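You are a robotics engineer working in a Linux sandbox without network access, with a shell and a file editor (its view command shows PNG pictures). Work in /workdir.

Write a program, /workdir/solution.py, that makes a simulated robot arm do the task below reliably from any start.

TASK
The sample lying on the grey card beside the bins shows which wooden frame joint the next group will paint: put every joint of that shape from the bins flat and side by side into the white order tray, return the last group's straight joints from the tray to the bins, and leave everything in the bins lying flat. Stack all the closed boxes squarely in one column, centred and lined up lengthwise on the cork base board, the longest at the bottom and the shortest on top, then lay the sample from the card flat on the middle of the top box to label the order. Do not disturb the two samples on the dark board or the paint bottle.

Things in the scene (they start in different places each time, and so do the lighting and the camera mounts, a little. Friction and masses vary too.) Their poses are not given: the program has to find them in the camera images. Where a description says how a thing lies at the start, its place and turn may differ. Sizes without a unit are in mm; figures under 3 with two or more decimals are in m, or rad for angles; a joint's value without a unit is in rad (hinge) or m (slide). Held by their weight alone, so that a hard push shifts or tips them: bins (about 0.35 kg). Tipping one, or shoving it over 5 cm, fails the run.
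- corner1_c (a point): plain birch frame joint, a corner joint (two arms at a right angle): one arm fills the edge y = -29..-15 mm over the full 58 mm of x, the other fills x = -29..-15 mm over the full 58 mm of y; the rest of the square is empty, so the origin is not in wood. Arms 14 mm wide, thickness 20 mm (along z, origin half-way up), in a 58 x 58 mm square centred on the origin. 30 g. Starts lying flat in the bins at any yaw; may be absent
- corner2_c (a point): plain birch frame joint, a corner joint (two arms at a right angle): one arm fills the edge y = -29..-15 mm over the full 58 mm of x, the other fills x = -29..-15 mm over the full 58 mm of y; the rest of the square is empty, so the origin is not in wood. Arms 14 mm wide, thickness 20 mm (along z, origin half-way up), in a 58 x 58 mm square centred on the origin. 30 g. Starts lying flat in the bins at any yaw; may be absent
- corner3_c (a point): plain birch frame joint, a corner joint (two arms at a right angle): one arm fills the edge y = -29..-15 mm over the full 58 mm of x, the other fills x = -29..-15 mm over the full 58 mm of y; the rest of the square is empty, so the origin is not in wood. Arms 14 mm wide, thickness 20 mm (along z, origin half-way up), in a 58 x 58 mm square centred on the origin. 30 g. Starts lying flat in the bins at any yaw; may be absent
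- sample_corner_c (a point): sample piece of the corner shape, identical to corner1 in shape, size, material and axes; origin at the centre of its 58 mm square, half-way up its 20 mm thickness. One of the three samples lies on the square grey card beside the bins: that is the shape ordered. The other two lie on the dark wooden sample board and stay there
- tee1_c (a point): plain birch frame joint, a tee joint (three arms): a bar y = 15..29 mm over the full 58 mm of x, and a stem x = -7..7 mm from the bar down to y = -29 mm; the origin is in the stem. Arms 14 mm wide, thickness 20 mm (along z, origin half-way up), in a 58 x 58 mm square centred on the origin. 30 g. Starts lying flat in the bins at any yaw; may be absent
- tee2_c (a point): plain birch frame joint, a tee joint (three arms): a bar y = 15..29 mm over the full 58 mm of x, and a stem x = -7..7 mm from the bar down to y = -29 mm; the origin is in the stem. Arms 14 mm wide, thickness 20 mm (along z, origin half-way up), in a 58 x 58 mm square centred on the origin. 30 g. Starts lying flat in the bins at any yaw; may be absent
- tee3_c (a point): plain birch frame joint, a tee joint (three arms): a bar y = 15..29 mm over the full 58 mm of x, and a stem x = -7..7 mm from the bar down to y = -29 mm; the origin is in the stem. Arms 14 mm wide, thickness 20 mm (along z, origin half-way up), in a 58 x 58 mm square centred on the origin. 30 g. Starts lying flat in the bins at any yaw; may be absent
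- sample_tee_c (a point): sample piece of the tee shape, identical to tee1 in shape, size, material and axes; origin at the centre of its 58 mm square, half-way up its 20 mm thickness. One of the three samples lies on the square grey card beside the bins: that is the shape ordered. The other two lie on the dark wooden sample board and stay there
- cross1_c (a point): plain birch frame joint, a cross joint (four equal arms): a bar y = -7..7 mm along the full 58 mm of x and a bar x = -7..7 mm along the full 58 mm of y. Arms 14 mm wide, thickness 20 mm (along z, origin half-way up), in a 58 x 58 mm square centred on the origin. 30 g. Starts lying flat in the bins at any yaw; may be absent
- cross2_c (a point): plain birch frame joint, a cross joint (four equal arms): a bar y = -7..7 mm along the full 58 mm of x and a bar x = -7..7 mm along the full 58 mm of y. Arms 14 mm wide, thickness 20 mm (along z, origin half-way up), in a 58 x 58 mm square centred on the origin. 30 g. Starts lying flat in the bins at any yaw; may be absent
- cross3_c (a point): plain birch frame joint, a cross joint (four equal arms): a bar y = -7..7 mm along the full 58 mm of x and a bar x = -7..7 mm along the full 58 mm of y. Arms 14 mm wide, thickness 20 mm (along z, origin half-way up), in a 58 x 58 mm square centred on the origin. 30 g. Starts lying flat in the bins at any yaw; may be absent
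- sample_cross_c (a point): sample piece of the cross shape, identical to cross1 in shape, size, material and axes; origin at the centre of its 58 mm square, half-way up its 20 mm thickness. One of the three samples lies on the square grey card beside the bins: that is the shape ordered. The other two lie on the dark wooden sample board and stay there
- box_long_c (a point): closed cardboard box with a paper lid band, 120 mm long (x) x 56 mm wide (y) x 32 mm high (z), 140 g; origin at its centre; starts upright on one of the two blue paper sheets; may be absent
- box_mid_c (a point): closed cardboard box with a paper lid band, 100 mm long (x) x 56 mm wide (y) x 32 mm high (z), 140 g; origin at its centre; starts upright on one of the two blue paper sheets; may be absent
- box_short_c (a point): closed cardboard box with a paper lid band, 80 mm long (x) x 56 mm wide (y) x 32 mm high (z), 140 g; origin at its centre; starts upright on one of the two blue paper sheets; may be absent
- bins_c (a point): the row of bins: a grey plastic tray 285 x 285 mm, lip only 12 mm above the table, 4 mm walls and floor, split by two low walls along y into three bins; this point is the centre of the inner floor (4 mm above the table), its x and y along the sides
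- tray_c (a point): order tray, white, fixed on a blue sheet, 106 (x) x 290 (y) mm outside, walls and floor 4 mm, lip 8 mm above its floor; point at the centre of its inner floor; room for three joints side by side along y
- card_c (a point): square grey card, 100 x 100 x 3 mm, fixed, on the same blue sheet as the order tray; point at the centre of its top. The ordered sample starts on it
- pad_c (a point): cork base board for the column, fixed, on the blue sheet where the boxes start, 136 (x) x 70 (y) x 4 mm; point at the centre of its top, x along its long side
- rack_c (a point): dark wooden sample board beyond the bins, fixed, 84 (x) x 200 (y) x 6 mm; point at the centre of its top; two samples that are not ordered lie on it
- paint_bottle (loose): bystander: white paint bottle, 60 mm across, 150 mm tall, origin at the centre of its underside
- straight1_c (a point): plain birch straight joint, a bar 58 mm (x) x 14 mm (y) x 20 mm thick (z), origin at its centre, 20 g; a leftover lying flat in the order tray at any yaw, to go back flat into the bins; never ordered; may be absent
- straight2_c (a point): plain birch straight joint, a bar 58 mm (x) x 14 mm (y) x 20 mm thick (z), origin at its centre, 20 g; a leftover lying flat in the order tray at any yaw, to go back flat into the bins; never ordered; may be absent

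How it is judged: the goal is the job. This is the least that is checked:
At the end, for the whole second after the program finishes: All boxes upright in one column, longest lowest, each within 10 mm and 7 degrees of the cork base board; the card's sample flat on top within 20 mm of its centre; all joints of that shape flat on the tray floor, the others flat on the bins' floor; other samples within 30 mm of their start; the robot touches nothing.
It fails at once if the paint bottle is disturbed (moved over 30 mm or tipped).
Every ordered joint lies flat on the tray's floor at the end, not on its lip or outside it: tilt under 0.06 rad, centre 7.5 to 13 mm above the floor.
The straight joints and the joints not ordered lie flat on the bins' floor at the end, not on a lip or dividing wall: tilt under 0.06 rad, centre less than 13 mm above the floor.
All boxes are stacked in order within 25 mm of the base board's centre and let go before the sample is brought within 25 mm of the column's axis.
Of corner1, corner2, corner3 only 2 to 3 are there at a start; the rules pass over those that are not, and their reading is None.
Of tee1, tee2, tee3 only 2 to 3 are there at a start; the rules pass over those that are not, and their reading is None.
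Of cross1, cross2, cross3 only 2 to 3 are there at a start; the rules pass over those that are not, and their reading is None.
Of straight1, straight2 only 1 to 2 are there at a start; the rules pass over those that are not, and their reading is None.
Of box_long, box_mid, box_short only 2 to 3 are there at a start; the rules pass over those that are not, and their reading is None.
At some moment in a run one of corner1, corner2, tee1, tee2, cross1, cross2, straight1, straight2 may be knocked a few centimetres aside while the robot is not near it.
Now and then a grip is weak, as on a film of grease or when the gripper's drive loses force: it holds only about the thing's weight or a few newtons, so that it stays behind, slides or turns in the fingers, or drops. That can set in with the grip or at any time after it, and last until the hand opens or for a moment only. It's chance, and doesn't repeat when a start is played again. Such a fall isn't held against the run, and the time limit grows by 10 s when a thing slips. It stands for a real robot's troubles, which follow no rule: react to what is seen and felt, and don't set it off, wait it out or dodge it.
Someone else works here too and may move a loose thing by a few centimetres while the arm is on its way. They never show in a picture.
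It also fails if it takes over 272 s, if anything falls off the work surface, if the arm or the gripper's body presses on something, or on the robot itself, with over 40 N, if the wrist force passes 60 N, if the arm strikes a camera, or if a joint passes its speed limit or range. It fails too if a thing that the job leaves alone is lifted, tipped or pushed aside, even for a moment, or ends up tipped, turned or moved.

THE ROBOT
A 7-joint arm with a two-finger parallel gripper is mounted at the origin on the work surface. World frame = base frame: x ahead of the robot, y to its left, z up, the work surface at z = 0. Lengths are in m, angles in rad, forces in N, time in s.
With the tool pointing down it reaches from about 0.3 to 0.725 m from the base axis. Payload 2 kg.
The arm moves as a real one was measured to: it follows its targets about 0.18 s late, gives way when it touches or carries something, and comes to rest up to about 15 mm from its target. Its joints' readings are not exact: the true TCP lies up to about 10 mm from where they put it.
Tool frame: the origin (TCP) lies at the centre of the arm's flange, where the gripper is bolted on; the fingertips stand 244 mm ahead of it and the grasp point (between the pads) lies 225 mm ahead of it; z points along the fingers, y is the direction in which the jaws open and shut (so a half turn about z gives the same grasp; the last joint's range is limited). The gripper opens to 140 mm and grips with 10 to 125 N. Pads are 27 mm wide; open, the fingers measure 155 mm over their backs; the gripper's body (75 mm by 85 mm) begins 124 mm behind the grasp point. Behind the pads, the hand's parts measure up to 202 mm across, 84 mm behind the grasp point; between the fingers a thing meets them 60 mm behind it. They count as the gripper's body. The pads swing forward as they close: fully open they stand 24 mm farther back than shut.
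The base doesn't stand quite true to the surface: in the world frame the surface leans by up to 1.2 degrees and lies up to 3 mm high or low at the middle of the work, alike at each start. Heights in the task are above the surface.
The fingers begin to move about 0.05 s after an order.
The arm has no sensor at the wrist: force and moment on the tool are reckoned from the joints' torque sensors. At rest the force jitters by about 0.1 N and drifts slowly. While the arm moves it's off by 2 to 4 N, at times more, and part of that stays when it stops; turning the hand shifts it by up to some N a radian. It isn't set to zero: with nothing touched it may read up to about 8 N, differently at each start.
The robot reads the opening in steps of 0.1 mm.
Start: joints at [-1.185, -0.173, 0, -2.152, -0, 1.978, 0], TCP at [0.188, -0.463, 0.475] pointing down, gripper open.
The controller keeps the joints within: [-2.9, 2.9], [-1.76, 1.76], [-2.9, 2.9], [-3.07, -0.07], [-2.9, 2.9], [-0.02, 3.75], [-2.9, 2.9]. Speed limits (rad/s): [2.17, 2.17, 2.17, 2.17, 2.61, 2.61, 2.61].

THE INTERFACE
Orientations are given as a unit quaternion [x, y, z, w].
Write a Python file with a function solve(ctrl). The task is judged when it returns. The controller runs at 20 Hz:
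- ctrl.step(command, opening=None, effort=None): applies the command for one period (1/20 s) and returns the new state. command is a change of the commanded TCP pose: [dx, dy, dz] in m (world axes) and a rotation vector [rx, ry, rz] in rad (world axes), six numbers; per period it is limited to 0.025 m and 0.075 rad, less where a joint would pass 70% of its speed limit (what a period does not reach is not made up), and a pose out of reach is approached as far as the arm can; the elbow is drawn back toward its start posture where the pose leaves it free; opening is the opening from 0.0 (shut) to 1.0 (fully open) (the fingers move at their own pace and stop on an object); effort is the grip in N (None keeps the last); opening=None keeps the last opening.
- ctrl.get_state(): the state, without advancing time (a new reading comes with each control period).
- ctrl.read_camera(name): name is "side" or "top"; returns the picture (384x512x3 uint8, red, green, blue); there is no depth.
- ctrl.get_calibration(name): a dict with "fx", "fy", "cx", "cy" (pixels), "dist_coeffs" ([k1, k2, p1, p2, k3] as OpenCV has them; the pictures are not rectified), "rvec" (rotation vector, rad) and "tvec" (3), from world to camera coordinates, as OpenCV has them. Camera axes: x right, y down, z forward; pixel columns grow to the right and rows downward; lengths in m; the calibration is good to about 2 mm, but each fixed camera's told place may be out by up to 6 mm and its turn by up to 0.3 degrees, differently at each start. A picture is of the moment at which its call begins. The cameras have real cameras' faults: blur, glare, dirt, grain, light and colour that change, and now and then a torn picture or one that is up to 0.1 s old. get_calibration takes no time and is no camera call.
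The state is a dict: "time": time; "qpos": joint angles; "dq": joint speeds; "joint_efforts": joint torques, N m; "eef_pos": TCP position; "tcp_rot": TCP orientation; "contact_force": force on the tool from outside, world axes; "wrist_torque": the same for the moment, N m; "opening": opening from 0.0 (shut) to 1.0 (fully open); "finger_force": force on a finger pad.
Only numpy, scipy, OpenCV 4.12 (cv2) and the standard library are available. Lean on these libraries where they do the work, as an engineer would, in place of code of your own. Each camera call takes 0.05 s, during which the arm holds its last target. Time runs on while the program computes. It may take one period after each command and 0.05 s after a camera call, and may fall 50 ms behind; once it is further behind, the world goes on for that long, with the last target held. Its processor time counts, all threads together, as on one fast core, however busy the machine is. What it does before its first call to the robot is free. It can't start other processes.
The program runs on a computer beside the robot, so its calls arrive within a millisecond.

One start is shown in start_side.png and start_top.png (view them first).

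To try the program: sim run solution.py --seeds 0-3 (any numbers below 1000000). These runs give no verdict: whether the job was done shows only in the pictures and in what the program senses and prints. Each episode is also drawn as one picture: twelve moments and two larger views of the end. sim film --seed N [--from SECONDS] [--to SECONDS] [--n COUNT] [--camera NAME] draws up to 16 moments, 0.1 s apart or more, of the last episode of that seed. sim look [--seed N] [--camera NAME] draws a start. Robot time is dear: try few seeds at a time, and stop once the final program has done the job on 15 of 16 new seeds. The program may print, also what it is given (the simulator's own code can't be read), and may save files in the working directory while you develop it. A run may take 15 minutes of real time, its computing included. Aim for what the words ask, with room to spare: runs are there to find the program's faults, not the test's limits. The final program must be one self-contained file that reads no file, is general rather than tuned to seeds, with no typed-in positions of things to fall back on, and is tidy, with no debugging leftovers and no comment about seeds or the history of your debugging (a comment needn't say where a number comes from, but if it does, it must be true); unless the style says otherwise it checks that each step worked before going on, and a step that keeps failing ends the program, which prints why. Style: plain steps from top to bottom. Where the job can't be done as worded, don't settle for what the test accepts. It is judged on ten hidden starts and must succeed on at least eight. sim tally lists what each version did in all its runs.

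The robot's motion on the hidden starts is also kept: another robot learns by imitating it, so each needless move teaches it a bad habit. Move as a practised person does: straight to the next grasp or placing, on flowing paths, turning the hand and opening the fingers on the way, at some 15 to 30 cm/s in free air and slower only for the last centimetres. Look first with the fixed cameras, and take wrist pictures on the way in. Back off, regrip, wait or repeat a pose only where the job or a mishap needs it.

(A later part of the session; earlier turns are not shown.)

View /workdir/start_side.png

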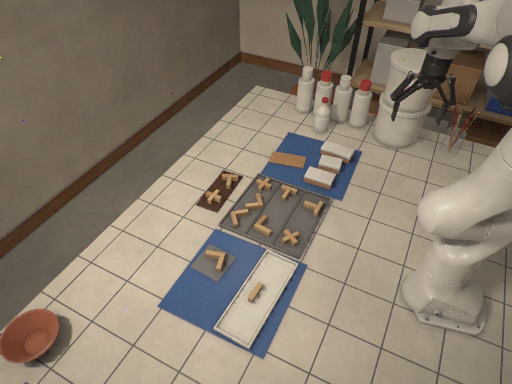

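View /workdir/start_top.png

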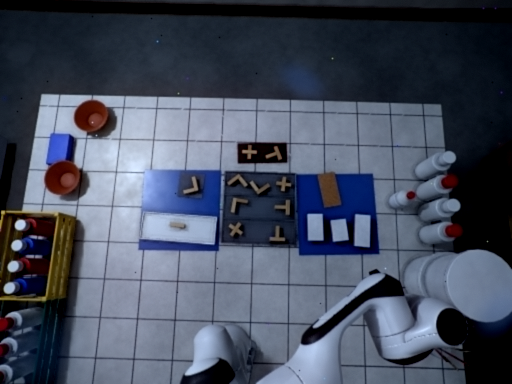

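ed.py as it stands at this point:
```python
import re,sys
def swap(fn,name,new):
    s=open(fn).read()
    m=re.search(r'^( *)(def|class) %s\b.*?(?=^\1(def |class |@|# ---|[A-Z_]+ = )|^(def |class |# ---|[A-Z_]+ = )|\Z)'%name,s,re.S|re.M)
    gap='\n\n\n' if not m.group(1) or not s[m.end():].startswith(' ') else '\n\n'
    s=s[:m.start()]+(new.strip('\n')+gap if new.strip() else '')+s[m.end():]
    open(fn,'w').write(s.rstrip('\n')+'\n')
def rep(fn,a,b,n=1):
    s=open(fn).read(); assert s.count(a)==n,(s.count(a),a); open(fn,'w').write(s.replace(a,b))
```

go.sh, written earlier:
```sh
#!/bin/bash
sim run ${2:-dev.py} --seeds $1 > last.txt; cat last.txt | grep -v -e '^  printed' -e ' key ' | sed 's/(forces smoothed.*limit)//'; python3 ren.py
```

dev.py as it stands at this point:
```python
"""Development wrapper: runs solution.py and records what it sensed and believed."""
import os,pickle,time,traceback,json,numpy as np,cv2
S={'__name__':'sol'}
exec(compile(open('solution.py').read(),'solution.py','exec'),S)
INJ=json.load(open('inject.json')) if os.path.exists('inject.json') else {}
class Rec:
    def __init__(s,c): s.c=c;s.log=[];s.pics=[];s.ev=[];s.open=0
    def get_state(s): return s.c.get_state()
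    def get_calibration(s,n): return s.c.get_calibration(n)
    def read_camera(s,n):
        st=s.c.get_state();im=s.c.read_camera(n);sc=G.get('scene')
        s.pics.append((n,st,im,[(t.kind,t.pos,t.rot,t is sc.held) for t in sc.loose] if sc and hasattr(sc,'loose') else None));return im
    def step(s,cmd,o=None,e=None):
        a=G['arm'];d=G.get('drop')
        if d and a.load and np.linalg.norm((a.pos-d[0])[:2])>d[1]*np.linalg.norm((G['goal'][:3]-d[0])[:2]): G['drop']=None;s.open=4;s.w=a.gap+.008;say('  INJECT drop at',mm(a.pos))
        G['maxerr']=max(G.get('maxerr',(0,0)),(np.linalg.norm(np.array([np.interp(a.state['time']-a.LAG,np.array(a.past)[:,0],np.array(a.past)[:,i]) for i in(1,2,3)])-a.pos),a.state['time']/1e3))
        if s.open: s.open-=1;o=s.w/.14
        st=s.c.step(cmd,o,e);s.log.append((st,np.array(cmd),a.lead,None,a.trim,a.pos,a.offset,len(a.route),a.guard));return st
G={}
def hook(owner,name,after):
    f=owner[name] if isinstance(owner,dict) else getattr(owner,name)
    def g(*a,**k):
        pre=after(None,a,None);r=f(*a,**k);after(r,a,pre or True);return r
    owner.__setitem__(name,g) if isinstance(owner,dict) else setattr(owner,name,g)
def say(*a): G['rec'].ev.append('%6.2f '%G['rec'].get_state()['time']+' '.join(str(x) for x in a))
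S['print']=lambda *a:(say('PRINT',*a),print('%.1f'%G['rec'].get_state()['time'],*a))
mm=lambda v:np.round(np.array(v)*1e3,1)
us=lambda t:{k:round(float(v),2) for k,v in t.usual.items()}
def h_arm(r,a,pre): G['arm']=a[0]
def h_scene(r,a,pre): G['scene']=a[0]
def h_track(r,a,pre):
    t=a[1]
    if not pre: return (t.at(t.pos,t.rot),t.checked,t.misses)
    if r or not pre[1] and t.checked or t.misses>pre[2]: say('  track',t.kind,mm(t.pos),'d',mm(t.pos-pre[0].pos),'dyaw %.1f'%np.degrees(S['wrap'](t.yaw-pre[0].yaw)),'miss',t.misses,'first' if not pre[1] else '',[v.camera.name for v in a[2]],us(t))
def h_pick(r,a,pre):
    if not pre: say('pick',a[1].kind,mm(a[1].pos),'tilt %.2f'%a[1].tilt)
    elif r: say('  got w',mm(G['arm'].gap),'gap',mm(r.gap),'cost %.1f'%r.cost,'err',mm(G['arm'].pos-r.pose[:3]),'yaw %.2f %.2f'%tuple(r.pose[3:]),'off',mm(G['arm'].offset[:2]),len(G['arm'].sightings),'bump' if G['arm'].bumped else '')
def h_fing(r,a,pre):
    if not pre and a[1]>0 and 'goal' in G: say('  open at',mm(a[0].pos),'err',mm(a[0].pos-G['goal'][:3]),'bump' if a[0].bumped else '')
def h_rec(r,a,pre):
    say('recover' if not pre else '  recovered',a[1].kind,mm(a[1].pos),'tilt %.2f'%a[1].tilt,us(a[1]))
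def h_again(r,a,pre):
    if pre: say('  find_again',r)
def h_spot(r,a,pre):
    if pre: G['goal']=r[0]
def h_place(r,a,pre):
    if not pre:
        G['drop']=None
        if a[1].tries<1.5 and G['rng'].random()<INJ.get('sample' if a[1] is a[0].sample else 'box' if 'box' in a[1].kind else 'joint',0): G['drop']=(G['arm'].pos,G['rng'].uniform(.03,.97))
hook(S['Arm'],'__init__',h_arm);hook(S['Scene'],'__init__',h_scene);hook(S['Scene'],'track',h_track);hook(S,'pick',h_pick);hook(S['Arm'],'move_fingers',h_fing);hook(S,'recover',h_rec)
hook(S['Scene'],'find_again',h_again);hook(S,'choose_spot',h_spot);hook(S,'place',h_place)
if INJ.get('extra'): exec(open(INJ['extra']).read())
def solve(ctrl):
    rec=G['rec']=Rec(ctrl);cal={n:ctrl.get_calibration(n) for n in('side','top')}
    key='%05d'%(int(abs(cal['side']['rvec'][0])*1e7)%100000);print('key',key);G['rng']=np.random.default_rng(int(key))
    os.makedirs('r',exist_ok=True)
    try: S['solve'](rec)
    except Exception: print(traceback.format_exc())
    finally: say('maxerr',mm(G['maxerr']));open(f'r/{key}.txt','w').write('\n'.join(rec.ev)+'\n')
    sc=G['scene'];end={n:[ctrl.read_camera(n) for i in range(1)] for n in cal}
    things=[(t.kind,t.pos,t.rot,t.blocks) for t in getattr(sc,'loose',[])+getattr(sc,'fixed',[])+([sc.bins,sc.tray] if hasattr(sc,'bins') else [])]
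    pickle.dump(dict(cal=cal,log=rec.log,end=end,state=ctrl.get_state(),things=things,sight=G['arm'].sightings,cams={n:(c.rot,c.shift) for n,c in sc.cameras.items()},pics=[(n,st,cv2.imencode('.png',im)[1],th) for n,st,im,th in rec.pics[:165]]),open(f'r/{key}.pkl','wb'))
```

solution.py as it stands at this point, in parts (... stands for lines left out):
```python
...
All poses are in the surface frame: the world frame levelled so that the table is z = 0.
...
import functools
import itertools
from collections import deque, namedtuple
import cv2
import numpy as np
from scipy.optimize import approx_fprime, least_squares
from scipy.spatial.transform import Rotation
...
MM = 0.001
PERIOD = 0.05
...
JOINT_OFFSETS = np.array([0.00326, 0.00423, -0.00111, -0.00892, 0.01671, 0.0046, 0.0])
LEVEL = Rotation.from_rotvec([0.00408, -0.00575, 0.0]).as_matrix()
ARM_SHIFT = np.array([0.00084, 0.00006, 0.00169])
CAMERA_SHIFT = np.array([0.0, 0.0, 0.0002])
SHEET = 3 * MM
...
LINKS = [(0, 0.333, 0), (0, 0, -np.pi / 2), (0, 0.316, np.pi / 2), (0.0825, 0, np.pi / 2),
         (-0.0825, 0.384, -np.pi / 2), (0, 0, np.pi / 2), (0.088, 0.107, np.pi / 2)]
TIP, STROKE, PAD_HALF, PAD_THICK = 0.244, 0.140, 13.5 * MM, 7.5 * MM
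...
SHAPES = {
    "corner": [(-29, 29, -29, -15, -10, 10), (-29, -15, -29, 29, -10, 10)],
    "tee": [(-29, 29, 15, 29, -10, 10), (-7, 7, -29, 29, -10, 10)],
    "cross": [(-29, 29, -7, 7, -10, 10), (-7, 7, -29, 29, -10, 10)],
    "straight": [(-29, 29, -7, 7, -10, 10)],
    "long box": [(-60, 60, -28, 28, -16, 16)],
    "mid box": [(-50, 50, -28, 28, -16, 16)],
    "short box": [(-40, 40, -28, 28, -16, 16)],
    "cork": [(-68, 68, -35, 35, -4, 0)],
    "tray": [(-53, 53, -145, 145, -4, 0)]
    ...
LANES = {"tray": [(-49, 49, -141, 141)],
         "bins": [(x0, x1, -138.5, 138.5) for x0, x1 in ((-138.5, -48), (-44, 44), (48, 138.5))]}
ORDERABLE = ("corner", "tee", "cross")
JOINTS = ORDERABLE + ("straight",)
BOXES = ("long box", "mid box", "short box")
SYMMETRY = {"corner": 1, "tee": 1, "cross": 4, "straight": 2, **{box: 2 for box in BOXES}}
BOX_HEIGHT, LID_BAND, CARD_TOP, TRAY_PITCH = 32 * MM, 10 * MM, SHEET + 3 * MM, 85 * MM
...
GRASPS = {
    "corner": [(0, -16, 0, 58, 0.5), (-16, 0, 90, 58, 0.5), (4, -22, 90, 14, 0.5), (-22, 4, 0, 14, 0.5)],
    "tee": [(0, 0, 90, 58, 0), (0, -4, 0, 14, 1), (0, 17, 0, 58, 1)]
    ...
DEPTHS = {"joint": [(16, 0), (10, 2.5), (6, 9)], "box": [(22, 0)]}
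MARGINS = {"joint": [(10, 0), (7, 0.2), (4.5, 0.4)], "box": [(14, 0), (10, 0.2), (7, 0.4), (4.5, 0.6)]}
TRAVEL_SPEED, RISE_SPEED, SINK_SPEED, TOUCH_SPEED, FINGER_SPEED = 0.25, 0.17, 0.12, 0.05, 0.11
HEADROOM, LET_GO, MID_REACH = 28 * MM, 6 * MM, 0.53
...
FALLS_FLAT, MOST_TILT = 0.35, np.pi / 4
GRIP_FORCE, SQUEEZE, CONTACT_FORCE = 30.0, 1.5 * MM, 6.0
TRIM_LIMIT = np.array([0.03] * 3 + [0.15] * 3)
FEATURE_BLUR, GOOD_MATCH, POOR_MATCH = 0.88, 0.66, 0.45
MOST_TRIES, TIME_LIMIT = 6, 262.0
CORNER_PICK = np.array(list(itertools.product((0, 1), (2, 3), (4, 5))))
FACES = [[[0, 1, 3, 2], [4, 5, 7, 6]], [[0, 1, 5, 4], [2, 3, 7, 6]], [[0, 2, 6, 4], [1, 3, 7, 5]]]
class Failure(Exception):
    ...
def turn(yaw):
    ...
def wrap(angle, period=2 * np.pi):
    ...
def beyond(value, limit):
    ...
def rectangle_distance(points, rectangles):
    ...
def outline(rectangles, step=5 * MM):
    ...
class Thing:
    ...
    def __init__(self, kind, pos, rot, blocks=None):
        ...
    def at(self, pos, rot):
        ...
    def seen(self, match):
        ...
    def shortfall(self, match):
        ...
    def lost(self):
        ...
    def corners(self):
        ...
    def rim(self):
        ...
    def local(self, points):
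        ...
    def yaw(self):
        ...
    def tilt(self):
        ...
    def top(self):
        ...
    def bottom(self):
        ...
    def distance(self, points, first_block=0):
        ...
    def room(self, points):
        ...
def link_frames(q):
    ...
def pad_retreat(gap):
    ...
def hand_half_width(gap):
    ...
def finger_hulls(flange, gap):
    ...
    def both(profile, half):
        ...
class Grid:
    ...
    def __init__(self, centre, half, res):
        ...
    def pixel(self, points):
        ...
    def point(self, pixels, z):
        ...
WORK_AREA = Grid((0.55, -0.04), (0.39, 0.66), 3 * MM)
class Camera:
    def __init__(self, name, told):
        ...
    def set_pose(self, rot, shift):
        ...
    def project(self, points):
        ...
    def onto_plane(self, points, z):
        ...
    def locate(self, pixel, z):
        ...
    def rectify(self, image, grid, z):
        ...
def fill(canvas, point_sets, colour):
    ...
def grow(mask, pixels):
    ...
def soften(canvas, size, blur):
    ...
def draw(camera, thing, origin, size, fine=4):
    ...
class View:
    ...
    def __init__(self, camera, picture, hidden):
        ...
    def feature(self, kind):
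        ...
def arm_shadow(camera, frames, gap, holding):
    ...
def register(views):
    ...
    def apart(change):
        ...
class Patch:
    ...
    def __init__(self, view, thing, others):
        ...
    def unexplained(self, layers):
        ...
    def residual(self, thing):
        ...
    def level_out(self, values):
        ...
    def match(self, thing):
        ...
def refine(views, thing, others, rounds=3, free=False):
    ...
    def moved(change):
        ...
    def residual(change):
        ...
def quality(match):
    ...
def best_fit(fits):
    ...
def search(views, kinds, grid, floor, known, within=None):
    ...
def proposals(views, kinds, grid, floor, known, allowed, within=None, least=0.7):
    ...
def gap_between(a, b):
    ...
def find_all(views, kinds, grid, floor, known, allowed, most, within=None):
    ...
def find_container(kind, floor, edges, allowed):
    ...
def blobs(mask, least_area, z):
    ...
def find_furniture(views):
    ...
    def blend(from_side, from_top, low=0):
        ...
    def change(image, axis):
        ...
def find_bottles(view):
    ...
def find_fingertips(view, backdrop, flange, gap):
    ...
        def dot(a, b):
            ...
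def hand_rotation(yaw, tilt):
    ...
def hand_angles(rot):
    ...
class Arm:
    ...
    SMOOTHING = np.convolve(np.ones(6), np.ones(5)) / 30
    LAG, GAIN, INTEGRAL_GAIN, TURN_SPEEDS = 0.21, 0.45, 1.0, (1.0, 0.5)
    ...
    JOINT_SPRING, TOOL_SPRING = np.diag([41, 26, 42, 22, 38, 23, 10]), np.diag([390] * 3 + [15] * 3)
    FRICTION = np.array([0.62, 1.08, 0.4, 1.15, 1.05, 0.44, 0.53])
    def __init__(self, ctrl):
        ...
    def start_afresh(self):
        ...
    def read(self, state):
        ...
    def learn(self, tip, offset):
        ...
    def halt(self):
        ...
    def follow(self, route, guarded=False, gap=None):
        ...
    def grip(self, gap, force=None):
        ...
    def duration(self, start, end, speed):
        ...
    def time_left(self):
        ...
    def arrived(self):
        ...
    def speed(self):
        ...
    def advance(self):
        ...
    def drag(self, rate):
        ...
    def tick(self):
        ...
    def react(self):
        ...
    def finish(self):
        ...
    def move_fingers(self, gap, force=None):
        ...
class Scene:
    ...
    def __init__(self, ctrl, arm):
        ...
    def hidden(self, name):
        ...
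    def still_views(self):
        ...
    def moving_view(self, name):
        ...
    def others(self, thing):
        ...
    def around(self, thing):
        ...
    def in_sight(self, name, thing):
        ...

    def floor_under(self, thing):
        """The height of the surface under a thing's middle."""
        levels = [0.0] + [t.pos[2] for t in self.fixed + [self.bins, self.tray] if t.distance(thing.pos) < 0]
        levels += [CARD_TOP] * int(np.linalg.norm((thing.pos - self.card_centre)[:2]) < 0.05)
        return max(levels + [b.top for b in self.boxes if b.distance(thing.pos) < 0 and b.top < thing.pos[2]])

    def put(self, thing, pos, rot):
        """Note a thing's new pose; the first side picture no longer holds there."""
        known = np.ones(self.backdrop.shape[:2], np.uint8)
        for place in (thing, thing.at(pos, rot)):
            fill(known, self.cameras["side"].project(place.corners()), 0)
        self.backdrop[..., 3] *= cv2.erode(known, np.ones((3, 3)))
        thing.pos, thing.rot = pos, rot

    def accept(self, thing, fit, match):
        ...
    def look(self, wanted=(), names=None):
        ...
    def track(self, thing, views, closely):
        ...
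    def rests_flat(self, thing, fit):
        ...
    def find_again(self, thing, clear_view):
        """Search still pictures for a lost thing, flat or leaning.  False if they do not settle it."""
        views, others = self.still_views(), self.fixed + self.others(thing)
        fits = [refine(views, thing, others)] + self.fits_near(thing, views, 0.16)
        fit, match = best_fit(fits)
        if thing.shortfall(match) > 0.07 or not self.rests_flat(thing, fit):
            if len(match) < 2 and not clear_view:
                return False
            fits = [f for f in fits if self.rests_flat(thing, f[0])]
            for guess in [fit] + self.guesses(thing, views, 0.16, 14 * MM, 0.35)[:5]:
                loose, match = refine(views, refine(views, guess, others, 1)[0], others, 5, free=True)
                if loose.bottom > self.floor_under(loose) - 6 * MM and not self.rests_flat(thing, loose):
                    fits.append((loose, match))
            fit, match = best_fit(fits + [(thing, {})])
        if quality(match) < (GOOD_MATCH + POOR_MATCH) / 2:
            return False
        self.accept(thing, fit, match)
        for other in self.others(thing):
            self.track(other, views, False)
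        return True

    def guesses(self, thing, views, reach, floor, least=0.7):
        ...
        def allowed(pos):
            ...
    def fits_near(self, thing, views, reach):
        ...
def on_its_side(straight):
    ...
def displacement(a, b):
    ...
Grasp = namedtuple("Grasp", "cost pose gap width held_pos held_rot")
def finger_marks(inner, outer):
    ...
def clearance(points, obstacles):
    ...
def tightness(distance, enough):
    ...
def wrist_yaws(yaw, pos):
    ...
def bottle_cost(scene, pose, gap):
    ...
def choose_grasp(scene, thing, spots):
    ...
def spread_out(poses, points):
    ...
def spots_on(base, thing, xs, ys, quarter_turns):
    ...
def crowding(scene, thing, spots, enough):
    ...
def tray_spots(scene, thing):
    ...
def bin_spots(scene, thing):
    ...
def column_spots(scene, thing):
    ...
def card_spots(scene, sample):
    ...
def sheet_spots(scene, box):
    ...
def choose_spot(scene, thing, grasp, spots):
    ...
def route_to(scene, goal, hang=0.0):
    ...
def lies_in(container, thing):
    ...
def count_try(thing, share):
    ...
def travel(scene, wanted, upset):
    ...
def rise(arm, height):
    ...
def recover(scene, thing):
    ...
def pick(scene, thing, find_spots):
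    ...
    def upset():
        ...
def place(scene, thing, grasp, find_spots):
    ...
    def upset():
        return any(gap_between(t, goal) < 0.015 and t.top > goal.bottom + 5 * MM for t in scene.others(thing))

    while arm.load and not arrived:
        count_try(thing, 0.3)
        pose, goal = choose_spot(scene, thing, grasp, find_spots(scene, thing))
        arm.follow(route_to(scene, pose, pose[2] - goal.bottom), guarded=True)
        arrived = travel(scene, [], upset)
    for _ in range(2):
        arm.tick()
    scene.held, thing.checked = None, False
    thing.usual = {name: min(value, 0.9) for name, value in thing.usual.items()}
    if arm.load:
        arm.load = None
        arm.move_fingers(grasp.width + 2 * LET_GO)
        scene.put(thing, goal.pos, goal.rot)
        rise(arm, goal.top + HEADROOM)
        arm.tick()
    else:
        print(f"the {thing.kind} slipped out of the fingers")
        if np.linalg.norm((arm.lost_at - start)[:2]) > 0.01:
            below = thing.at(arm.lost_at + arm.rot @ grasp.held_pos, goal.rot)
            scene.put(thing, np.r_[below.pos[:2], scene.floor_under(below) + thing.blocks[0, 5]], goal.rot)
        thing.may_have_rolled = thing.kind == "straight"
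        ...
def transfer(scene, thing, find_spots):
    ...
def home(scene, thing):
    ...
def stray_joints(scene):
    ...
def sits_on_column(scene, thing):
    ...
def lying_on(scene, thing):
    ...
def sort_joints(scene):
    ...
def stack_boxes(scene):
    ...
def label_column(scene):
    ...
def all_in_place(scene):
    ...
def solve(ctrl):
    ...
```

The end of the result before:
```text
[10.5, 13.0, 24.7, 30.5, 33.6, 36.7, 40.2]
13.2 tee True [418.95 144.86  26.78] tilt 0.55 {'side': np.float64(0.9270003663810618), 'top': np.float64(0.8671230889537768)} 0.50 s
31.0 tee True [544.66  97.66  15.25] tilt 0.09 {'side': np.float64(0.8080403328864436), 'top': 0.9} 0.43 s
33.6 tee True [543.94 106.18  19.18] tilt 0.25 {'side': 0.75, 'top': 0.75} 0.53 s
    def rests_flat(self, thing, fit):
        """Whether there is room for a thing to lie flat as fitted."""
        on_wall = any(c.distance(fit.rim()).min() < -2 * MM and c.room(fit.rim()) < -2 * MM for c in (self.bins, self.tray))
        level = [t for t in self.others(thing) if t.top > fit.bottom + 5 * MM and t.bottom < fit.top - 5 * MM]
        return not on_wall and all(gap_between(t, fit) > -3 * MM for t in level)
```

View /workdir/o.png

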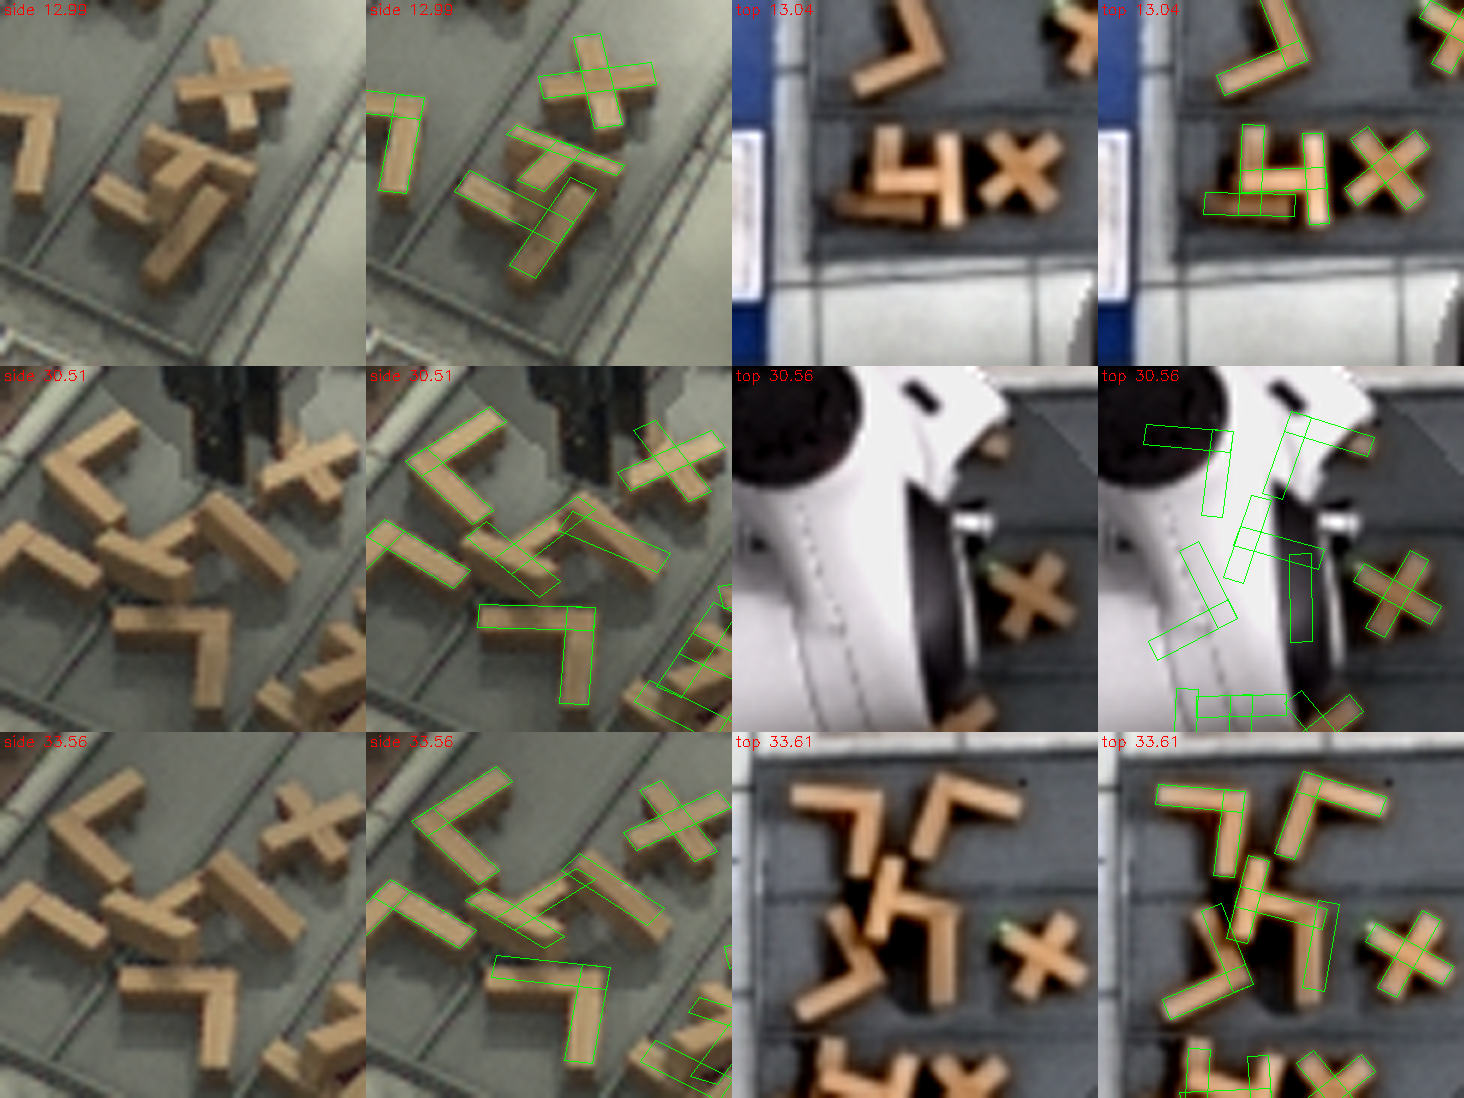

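```bash
cd /workdir && export OPENBLAS_NUM_THREADS=1 && cat > e9.py <<'EOF'
from ed import *
f='solution.py'
rep(f,"""                loose, match = refine(views, refine(views, guess, others, 1)[0], others, 5, free=True)
                if loose.bottom > self.floor_under(loose) - 6 * MM and not self.rests_flat(thing, loose):
                    fits.append((loose, match))
""","""                leaning, match = refine(views, refine(views, guess, others, 1)[0], others, 5, free=True)
                flat = self.laid_flat(leaning)
                if self.rests_flat(thing, flat):
                    fits.append(refine(views, flat, others))
                elif leaning.pos[2] > flat.pos[2]:
                    fits.append((leaning, match))
""")
rep(f,'''    def put(self''','''    def laid_flat(self, thing):
        return thing.at(np.r_[thing.pos[:2], self.floor_under(thing) + thing.blocks[0, 5]], turn(thing.yaw))

    def put(self''')
rep(f,"""            below = thing.at(arm.lost_at + arm.rot @ grasp.held_pos, goal.rot)
            scene.put(thing, np.r_[below.pos[:2], scene.floor_under(below) + thing.blocks[0, 5]], goal.rot)
""","""            fallen = scene.laid_flat(thing.at(arm.lost_at + arm.rot @ grasp.held_pos, arm.rot @ grasp.held_rot))
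            scene.put(thing, fallen.pos, fallen.rot)
""")
rep('dev.py',"s.open=4;s.w=a.gap+.008","s.open=3;s.w=a.gap+.005")
rep('dev.py',"uniform(.03,.97)","uniform(*INJ.get('range',(.03,.97)))")
EOF
python3 e9.py; python3 b6.py s12 13.2,413,134 33.6,507,175; echo '{"joint":0.7,"box":0.3,"sample":0.6,"range":[0.03,0.8]}' > inject.json && ./go.sh 12,15-17; for k in 12 15 16 17; do echo == $k; grep -v -e "miss 0 first" -e find_again r/s$k.txt | cut -c1-150; done
```

```text
[10.5, 13.0, 24.7, 30.5, 33.6, 36.7, 40.2]
13.2 tee True [418.95 144.86  26.78] tilt 0.55 {'side': np.float64(0.9270003663810618), 'top': np.float64(0.8671230889537768)} 0.49 s
33.6 tee True [543.94 106.18  19.18] tilt 0.25 {'side': 0.75, 'top': 0.75} 0.51 s
seed 12: ran (101.97 s, 7.27 s of it while the program computed)
  peaks : {'wrist_N': 11.9, 'joint_speed': 0.68}; upsets: ['tee1 knocked at 15.1 s']
    1.2 ordered: tee
    6.5 the tee slipped out of the fingers
    20.4 the straight slipped out of the fingers
    30.9 the tee slipped out of the fingers
    46.1 the tee slipped out of the fingers
    54.0 the fingers closed to 39 mm on the tee, not 58 mm
    60.9 the hand strayed from its route
    63.0 the fingers met something on the way down to the tee
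    73.7 the fingers met something on the way down to the tee
    80.7 the fingers met something on the way down to the tee
    88.6 the fingers met something on the way down to the tee
    99.3 stopped: the tee is still not in its place after 6 tries
seed 15: ran (31.76 s, 1.81 s of it while the program computed)
  peaks : {'wrist_N': 3.66, 'joint_speed': 0.46}
    1.1 ordered: tee
    5.2 the straight slipped out of the fingers
    11.9 the fingers closed to 20 mm on the straight, not 14 mm
    14.2 the fingers closed to 20 mm on the straight, not 14 mm
    16.3 the fingers closed to 20 mm on the straight, not 14 mm
    19.6 the fingers closed to 20 mm on the straight, not 14 mm
    21.7 the fingers closed to 20 mm on the straight, not 14 mm
    29.6 the fingers closed to 19 mm on the straight, not 14 mm
    29.9 stopped: the straight is still not in its place after 6 tries
seed 16: ran (69.24 s, 1.74 s of it while the program computed)
  peaks : {'wrist_N': 7.21, 'joint_speed': 0.51}
    1.1 ordered: cross
    6.8 the cross slipped out of the fingers
    17.0 the straight slipped out of the fingers
    58.7 the cross slipped out of the fingers
    67.3 done: everything is in its place
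seed 17: ran (76.78 s, 1.93 s of it while the program computed)
  peaks : {'wrist_N': 10.02, 'joint_speed': 0.68}; upsets: ['cross1 knocked at 46.0 s']
    1.2 ordered: cross
    5.7 the straight slipped out of the fingers
    8.7 the fingers closed to 19 mm on the straight, not 14 mm
    19.1 the hand strayed from its route
    20.9 the hand strayed from its route
    29.8 the cross slipped out of the fingers
    74.9 done: everything is in its place
seed 12 drawn, picture: /workdir/pics/film_61_12.png
seed 15 drawn, picture: /workdir/pics/film_61_15.png
seed 16 drawn, picture: /workdir/pics/film_61_16.png
seed 17 drawn, picture: /workdir/pics/film_61_17.png
4 run
== 12
  1.19 PRINT ordered: tee
  1.19 pick tee [419.9 -11.6  14. ] tilt 0.00
  4.80   got w 56.5 gap 72.0 cost 1.8 err [ 1.5  0.2 -1.1] yaw -0.02 -0.00 off [-0.7  1.4] 3 
  5.65   INJECT drop at [421.1  32.9  56. ]
  6.45 PRINT the tee slipped out of the fingers
  6.45 recover tee [414.2  96.8  14. ] tilt 0.00 {'side': 0.9, 'top': 0.89}
 10.33   recovered tee [420.2  78.1  17.1] tilt 0.05 {'side': 0.9, 'top': 0.92}
 10.33 pick tee [420.2  78.1  17.1] tilt 0.05
 12.99   got w 57.8 gap 78.0 cost 8.0 err [ 0.7  0.4 -1.2] yaw -0.05 -0.00 off [-1.   1.7] 4 
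 15.79   open at [401.8 392.    7. ] err [-0.3  0.4 -0. ] 
 16.09 pick straight [403.3 292.2  17. ] tilt 0.00
 18.44   got w 12.3 gap 34.0 cost 1.6 err [-0.3  1.1  0. ] yaw -0.59 0.00 off [-1.1  1.3] 7 
 19.64   INJECT drop at [464.8 167.1  64.6]
 20.44 PRINT the straight slipped out of the fingers
 20.44 recover straight [494.5 118.   14. ] tilt 0.00 {'side': 0.9, 'top': 0.9}
 21.69   track tee [436.2 164.2  14. ] d [8.4 1.9 0. ] dyaw -1.0 miss 0  ['side', 'top'] {'side': 0.98, 'top': 0.9}
 21.69   recovered straight [445.9 116.9  14. ] tilt 0.00 {'side': 0.88, 'top': 0.9}
 21.69 pick straight [445.9 116.9  14. ] tilt 0.00
 24.19   got w 14.8 gap 28.0 cost 12.9 err [-0.2 -0.  -0.9] yaw -1.12 0.00 off [-0.9  1.2] 9 
 26.89   open at [512.4  84.4  13.1] err [ 0.6 -0.7 -0. ] 
 27.19 pick tee [436.2 164.2  14. ] tilt 0.00
 29.34   got w 12.4 gap 34.0 cost 2.9 err [ 0.5  0.  -0.1] yaw -0.09 -0.00 off [-0.9  1.2] 9 bump
 30.14   INJECT drop at [436.9 194.7  61. ]
 30.94 PRINT the tee slipped out of the fingers
 30.94 recover tee [414.9 255.5  17. ] tilt 0.00 {'side': 0.9, 'top': 0.9}
 35.17   recovered tee [426.9 232.6  19.5] tilt 0.29 {'side': 0.95, 'top': 0.89}
 35.17 pick tee [426.9 232.6  19.5] tilt 0.29
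 37.92   got w 57.0 gap 78.0 cost 2.0 err [ 0.7  0.1 -1. ] yaw 0.12 -0.00 off [-0.9  1.2] 9 
 39.58   open at [394.3 307.3  17.1] err [2.  0.6 7.6] bump
 39.88 pick tee [596.9 -24.3  14. ] tilt 0.00
 43.12   got w 56.2 gap 78.0 cost 3.0 err [ 0.3 -0.   0.7] yaw -0.16 -0.00 off [-0.4  1.6] 11 
 45.27   INJECT drop at [465.6 320.9  70.1]
 46.08 PRINT the tee slipped out of the fingers
 46.08 recover tee [442.4 379.2  17. ] tilt 0.00 {'side': 0.9, 'top': 0.89}
 50.67   recovered tee [424.8 357.9  26.3] tilt 1.20 {'side': 0.94, 'top': 0.84}
 50.67 pick tee [424.8 357.9  26.3] tilt 1.20
 53.97 PRINT the fingers closed to 39 mm on the tee, not 58 mm
 53.97   open at [422.  370.   28.3] err [  12.6 -106.4   13.4] 
 54.47 recover tee [424.8 357.9  26.3] tilt 1.20 {'side': 0.94, 'top': 0.84}
 59.06   recovered tee [417.7 359.6  25.4] tilt 1.55 {'side': 0.93, 'top': 0.84}
 59.06 pick tee [417.7 359.6  25.4] tilt 1.55
 60.86 PRINT the hand strayed from its route
 61.46 pick tee [417.7 359.6  25.4] tilt 1.55
 62.96 PRINT the fingers met something on the way down to the tee
 62.96 recover tee [417.7 359.6  25.4] tilt 1.55 {'side': 0.94, 'top': 0.84}
 67.03   track tee [398.2 392.6  17. ] d [0. 0. 0.] dyaw 0.0 miss 1  ['side', 'top'] {'side': 0.98, 'top': 0.9}
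 67.03   recovered tee [418.8 359.7  25.4] tilt 1.55 {'side': 0.79, 'top': 0.79}
 67.03 pick tee [418.8 359.7  25.4] tilt 1.55
 67.78   track tee [398.2 392.6  17. ] d [0. 0. 0.] dyaw 0.0 miss 2  ['side'] {'side': 0.98, 'top': 0.9}
 67.83 recover tee [398.2 392.6  17. ] tilt 0.00 {'side': 0.98, 'top': 0.9}
 70.92   recovered tee [403.1 397.9  17.3] tilt 0.07 {'side': 0.98, 'top': 0.9}
 70.92 pick tee [418.8 359.7  25.4] tilt 1.55
 73.67 PRINT the fingers met something on the way down to the tee
 73.67 recover tee [418.8 359.7  25.4] tilt 1.55 {'side': 0.95, 'top': 0.79}
 77.73   track tee [413.8 312.6  17. ] d [4.3 2.  0. ] dyaw 0.5 miss 0  ['side', 'top'] {'side': 0.97, 'top': 0.81}
 77.78   track tee [408.4 401.2  17.3] d [5.4 3.4 0. ] dyaw 1.9 miss 0  ['side', 'top'] {'side': 0.98, 'top': 0.89}
 77.78   recovered tee [422.7 361.4  25.4] tilt 1.55 {'side': 0.8, 'top': 0.75}
 77.78 pick tee [422.7 361.4  25.4] tilt 1.55
 80.70 PRINT the fingers met something on the way down to the tee
 80.70 recover tee [422.7 361.4  25.4] tilt 1.55 {'side': 0.95, 'top': 0.75}
 84.81   track tee [408.4 401.2  17.3] d [0. 0. 0.] dyaw 0.0 miss 1  ['side', 'top'] {'side': 0.98, 'top': 0.89}
 84.81   recovered tee [427.1 361.8  25.4] tilt 1.55 {'side': 0.8, 'top': 0.75}
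 84.81 pick tee [427.1 361.8  25.4] tilt 1.55
 85.62   track tee [417.2 314.6  17. ] d [3.4 2.  0. ] dyaw -1.8 miss 0  ['side'] {'side': 0.97, 'top': 0.81}
 85.67   track tee [408.4 401.2  17.3] d [0. 0. 0.] dyaw 0.0 miss 2  ['side'] {'side': 0.98, 'top': 0.89}
 85.88 recover tee [408.4 401.2  17.3] tilt 0.07 {'side': 0.98, 'top': 0.89}
 86.87   recovered tee [413.1 404.2  17.3] tilt 0.07 {'side': 0.98, 'top': 0.89}
 86.87 pick tee [427.1 361.8  25.4] tilt 1.55
 88.57 PRINT the fingers met something on the way down to the tee
 88.57 recover tee [427.1 361.8  25.4] tilt 1.55 {'side': 0.94, 'top': 0.75}
 92.69   track tee [413.1 404.2  17.3] d [0. 0. 0.] dyaw 0.0 miss 1  ['side', 'top'] {'side': 0.98, 'top': 0.89}
 92.69   recovered tee [430.7 361.7  25.4] tilt 1.55 {'side': 0.81, 'top': 0.82}
 92.69 pick tee [430.7 361.7  25.4] tilt 1.55
 93.49   track tee [413.1 404.2  17.3] d [0. 0. 0.] dyaw 0.0 miss 2  ['side'] {'side': 0.98, 'top': 0.89}
 93.54 recover tee [413.1 404.2  17.3] tilt 0.07 {'side': 0.98, 'top': 0.89}
 96.64   recovered tee [418.4 406.4  17.5] tilt 0.11 {'side': 0.98, 'top': 0.9}
 96.64 pick tee [430.7 361.7  25.4] tilt 1.55
 99.34 PRINT stopped: the tee is still not in its place after 6 tries
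 99.34 maxerr [26.6 60.9]
== 15
  1.11 PRINT ordered: tee
  1.11 pick straight [ 381.9 -472.    17. ] tilt 0.00
  3.51   got w 12.3 gap 28.0 cost 2.3 err [ 0.7  0.4 -0.5] yaw -1.90 0.00 off [-1.4  2.1] 2 
  4.41   INJECT drop at [ 411.3 -420.1   61.1]
  5.21 PRINT the straight slipped out of the fingers
  5.21 recover straight [ 437.3 -360.1   17. ] tilt 0.00 {'side': 0.9, 'top': 0.9}
  9.07   recovered straight [ 409.5 -368.3   17.9] tilt 0.23 {'side': 0.95, 'top': 0.96}
  9.07 pick straight [ 409.5 -368.3   17.9] tilt 0.23
 11.88 PRINT the fingers closed to 20 mm on the straight, not 14 mm
 11.88   open at [ 410.  -368.5   11.3] err [-109.4 -190.7    3.7] 
 12.18 pick straight [ 409.5 -368.3    9.8] tilt 1.57
 14.22 PRINT the fingers closed to 20 mm on the straight, not 14 mm
 14.22   open at [ 410.3 -367.7    9.3] err [-109.2 -189.9    1.7] 
 14.53 pick straight [ 409.5 -368.3    9.8] tilt 1.57
 15.43   track straight [ 409.5 -368.3    9.8] d [0. 0. 0.] dyaw 0.0 miss 1  ['side'] {'side': 0.96, 'top': 0.96}
 16.32 PRINT the fingers closed to 20 mm on the straight, not 14 mm
 16.32   open at [ 409.8 -367.8   10.2] err [-109.7 -190.1    2.6] 
 16.62 pick straight [ 409.5 -368.3    9.8] tilt 1.57
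 17.52   track straight [ 407.6 -375.     9.8] d [-1.9 -6.7  0. ] dyaw -8.1 miss 0  ['side'] {'side': 0.96, 'top': 0.96}
 17.73 pick straight [ 407.6 -375.     9.8] tilt 1.57
 19.62 PRINT the fingers closed to 20 mm on the straight, not 14 mm
 19.62   open at [ 408.5 -374.7   10.3] err [-110.9 -197.     2.7] 
 19.93 pick straight [ 407.6 -375.     9.8] tilt 1.57
 20.82   track straight [ 407.6 -375.     9.8] d [0. 0. 0.] dyaw 0.0 miss 1  ['side'] {'side': 0.97, 'top': 0.96}
 21.73 PRINT the fingers closed to 20 mm on the straight, not 14 mm
 21.73   open at [ 408.1 -374.6   10.3] err [-111.3 -196.9    2.7] 
 22.02 pick straight [ 407.6 -375.     9.8] tilt 1.57
 22.93   track straight [ 407.6 -375.     9.8] d [0. 0. 0.] dyaw 0.0 miss 2  ['side'] {'side': 0.97, 'top': 0.96}
 22.98 recover straight [ 407.6 -375.     9.8] tilt 1.57 {'side': 0.97, 'top': 0.96}
 26.84   recovered straight [ 408.8 -368.9   21.1] tilt 0.22 {'side': 0.96, 'top': 0.95}
 26.84 pick straight [ 408.8 -368.9   21.1] tilt 0.22
 29.64 PRINT the fingers closed to 19 mm on the straight, not 14 mm
 29.64   open at [ 409.5 -369.6   14.2] err [-110.  -191.8    6.6] 
 29.94 pick straight [ 408.8 -368.9   15.5] tilt 1.57
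 29.94 PRINT stopped: the straight is still not in its place after 6 tries
 29.94 maxerr [11.1 25.1]
== 16
  1.14 PRINT ordered: cross
  1.14 pick cross [523.2 -86.4  14. ] tilt 0.00
  4.78   got w 56.2 gap 78.0 cost 3.8 err [ 1.3  0.6 -0.5] yaw -0.16 -0.00 off [-1.4 -6.5] 2 
  5.97   INJECT drop at [483.   42.   61.4]
  6.78 PRINT the cross slipped out of the fingers
  6.78 recover cross [461.5 101.6  14. ] tilt 0.00 {'side': 0.9, 'top': 0.86}
  7.72   recovered cross [512.   84.5  14. ] tilt 0.00 {'side': 0.9, 'top': 0.85}
  7.72 pick cross [512.   84.5  14. ] tilt 0.00
  9.90   got w 56.5 gap 78.0 cost 1.9 err [ 0.8  0.3 -0.8] yaw 0.23 -0.00 off [-1.8 -6.1] 3 
 12.15   open at [423.7 227.4   7.4] err [0.2 0.4 0. ] 
 12.45 pick straight [419.3 396.7  17. ] tilt 0.00
 14.95   got w 56.3 gap 78.0 cost 3.4 err [0.4 0.6 0.7] yaw 0.19 -0.00 off [-1.8 -5.4] 3 
 16.20   INJECT drop at [471.7 255.2  57.6]
 17.00 PRINT the straight slipped out of the fingers
 17.00 recover straight [490.4 196.6  13. ] tilt 0.00 {'side': 0.9, 'top': 0.9}
 18.05   recovered straight [480.4 203.5  13. ] tilt 0.00 {'side': 0.92, 'top': 0.9}
 18.05 pick straight [480.4 203.5  13. ] tilt 0.00
 21.15   got w 11.9 gap 34.0 cost 11.9 err [ 2.   0.6 -0.5] yaw 1.56 -0.00 off [-1.8 -6.1] 5 
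 23.25   open at [527.2  99.4  17.6] err [-0.1 -0.5  0.1] 
 23.55 pick cross [523.    2.1  14. ] tilt 0.00
 26.18   got w 56.3 gap 72.0 cost 3.0 err [0.5 0.1 0.6] yaw 0.61 -0.00 off [-1.6 -6.8] 8 
 29.07   open at [409.  311.8   8.6] err [-0.5  0.7 -0.1] 
 29.38 pick cross [438.2   4.6  14. ] tilt 0.00
 32.38   got w 56.1 gap 78.0 cost 4.3 err [0.7 1.3 0.4] yaw 0.80 -0.00 off [-1.6 -6.9] 10 
 35.58   open at [402.4 396.7  14.6] err [-0.4  0.9  0.1] 
 35.88 pick long box [ 506.9 -218.5   19. ] tilt 0.00
 40.23   got w 54.6 gap 84.0 cost 0.3 err [0.2 0.3 0.7] yaw 0.13 -0.00 off [-1.2 -7.1] 11 
 42.53   open at [ 638.7 -297.1   15.2] err [-0.4  0.2  0.1] 
 42.83 pick mid box [ 464.3 -405.6   19. ] tilt 0.00
 45.53   got w 54.6 gap 76.0 cost 0.5 err [ 0.1 -0.6  1.3] yaw 0.01 -0.00 off [-0.9 -6.9] 13 
 47.93   open at [ 640.  -295.    47.8] err [0.9 2.3 0.1] 
 48.23 pick short box [ 502.2 -317.1   19. ] tilt 0.00
 50.73   got w 54.6 gap 84.0 cost 0.3 err [ 1.2 -1.4  0.9] yaw 0.11 -0.00 off [-0.7 -6.6] 14 
 52.93   open at [ 641.1 -295.6   79.3] err [1.2 1.6 0. ] 
 53.23 pick cross [570.8 332.8  16. ] tilt 0.00
 57.63   got w 56.3 gap 78.0 cost 0.6 err [ 0.6 -1.   1. ] yaw -0.14 -0.00 off [-1.8 -6.5] 15 
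 58.73 PRINT the cross slipped out of the fingers
 58.73 recover cross [570.8 332.8  16. ] tilt 0.00 {'side': 0.9, 'top': 0.84}
 59.73   recovered cross [569.8 331.3  16. ] tilt 0.00 {'side': 0.98, 'top': 0.84}
 59.73 pick cross [569.8 331.3  16. ] tilt 0.00
 61.63   got w 56.4 gap 78.0 cost 0.4 err [ 0.5  0.2 -0.4] yaw -0.12 -0.00 off [-1.7 -6.1] 17 
 65.68   open at [ 639.1 -297.6  104.1] err [-0.2 -0.4  0.3] 
 67.33 PRINT done: everything is in its place
 67.33 maxerr [17.  49.1]
== 17
  1.17 PRINT ordered: cross
  1.17 pick straight [ 422.  -336.7   17. ] tilt 0.00
  3.87   got w 12.3 gap 34.0 cost 3.3 err [-1.  -0.3  0.5] yaw -2.21 0.00 off [-2.9  1.5] 2 
  4.92   INJECT drop at [ 460.9 -243.9   60. ]
  5.72 PRINT the straight slipped out of the fingers
  5.72 recover straight [ 483.7 -185.2   13. ] tilt 0.00 {'side': 0.9, 'top': 0.9}
  6.77   recovered straight [ 455.8 -195.5   17. ] tilt 0.00 {'side': 0.96, 'top': 0.9}
  6.77 pick straight [ 455.8 -195.5   17. ] tilt 0.00
  8.72 PRINT the fingers closed to 19 mm on the straight, not 14 mm
  8.72   open at [ 455.8 -196.3   16.5] err [-158.8 -330.1    7.9] 
  9.02 pick straight [ 455.8 -195.5   14. ] tilt 1.57
  9.97   track straight [ 451.8 -198.    14. ] d [-4.  -2.5  0. ] dyaw -1.3 miss 0  ['side'] {'side': 0.97, 'top': 0.9}
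 10.22 pick straight [ 451.8 -198.    14. ] tilt 1.57
 13.77   got w 55.3 gap 78.0 cost 57.3 err [5.3 8.6 2.9] yaw -0.38 -0.44 off [-2.9  1. ] 7 
 17.87   open at [619.  106.7  21.3] err [ 5.  -5.3  1.9] 
 18.17 pick straight [613.9 110.7  14. ] tilt 0.00
 19.12 PRINT the hand strayed from its route
 19.72 pick straight [612.4 110.8  14. ] tilt 0.00
 20.92 PRINT the hand strayed from its route
 21.47 pick straight [612.4 110.8  14. ] tilt 0.00
 23.32   got w 12.4 gap 34.0 cost 0.2 err [ 0.5  2.8 -1.2] yaw -0.03 -0.00 off [-3.5  0.6] 9 
 24.97   open at [616.6 113.3   7.4] err [2.2 2.7 0.6] 
 25.27 pick cross [521.2 131.   14. ] tilt 0.00
 27.38   got w 56.1 gap 78.0 cost 3.3 err [2.2 0.9 0.3] yaw -0.33 -0.00 off [-3.9  0.7] 10 
 28.98   INJECT drop at [458.8 -96.   68.1]
 29.77 PRINT the cross slipped out of the fingers
 29.77 recover cross [ 439.5 -151.6   17. ] tilt 0.00 {'side': 0.9, 'top': 0.9}
 33.17   recovered cross [ 452.2 -126.3   22. ] tilt 0.53 {'side': 0.92, 'top': 0.86}
 33.17 pick cross [ 452.2 -126.3   22. ] tilt 0.53
 36.48   got w 56.4 gap 78.0 cost 2.8 err [ 2.6 -1.1 -0.8] yaw -1.66 -0.00 off [-3.6  1.2] 12 
 38.38   open at [ 424.7 -185.8   18.7] err [-2.6 -0.4  6. ] 
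 38.68 pick cross [516.2 -45.7  14. ] tilt 0.00
 41.64   got w 56.4 gap 72.0 cost 3.3 err [0.4 0.2 0.1] yaw -0.34 -0.00 off [-3.7  1.1] 14 
 44.24   open at [ 422.8 -275.     8.1] err [-2.2 -0.5 -0.2] 
 44.54 pick cross [516.9  41.6  14. ] tilt 0.00
 47.66   got w 56.3 gap 78.0 cost 0.9 err [1.6 0.4 0.5] yaw -0.39 -0.00 off [-3.8  1.1] 14 
 49.01   track cross [ 411.1 -267.7   17. ] d [-12.6   4.7   0. ] dyaw 6.0 miss 0  ['side'] {'side': 0.94, 'top': 0.9}
 50.91   open at [ 422.1 -360.7    8.9] err [-1.2 -1.2  0.2] 
 51.21 pick long box [417.9 485.   19. ] tilt 0.00
 56.46   got w 54.6 gap 84.0 cost 0.5 err [0.  0.1 0.6] yaw 0.00 -0.00 off [-3.6  1. ] 15 
 58.86   open at [592.  383.1  14.5] err [-0.2 -0.5 -0.5] 
 59.16 pick short box [405.5 285.6  19. ] tilt 0.00
 61.91   got w 54.6 gap 84.0 cost 0.5 err [2.  1.1 0.4] yaw -0.15 0.00 off [-3.7  1.2] 16 
 64.26   open at [594.8 382.3  47.1] err [ 0.8 -1.2  0.3] 
 64.56 pick cross [ 574.3 -256.6   16. ] tilt 0.00
 68.96   got w 56.3 gap 78.0 cost 1.3 err [-0.3 -0.4  1.3] yaw 0.42 -0.00 off [-3.9  1.5] 19 
 73.01   open at [591.8 385.1  74. ] err [0.1 1.5 0.5] 
 74.86 PRINT done: everything is in its place
 74.86 maxerr [24.7 19.5]
```

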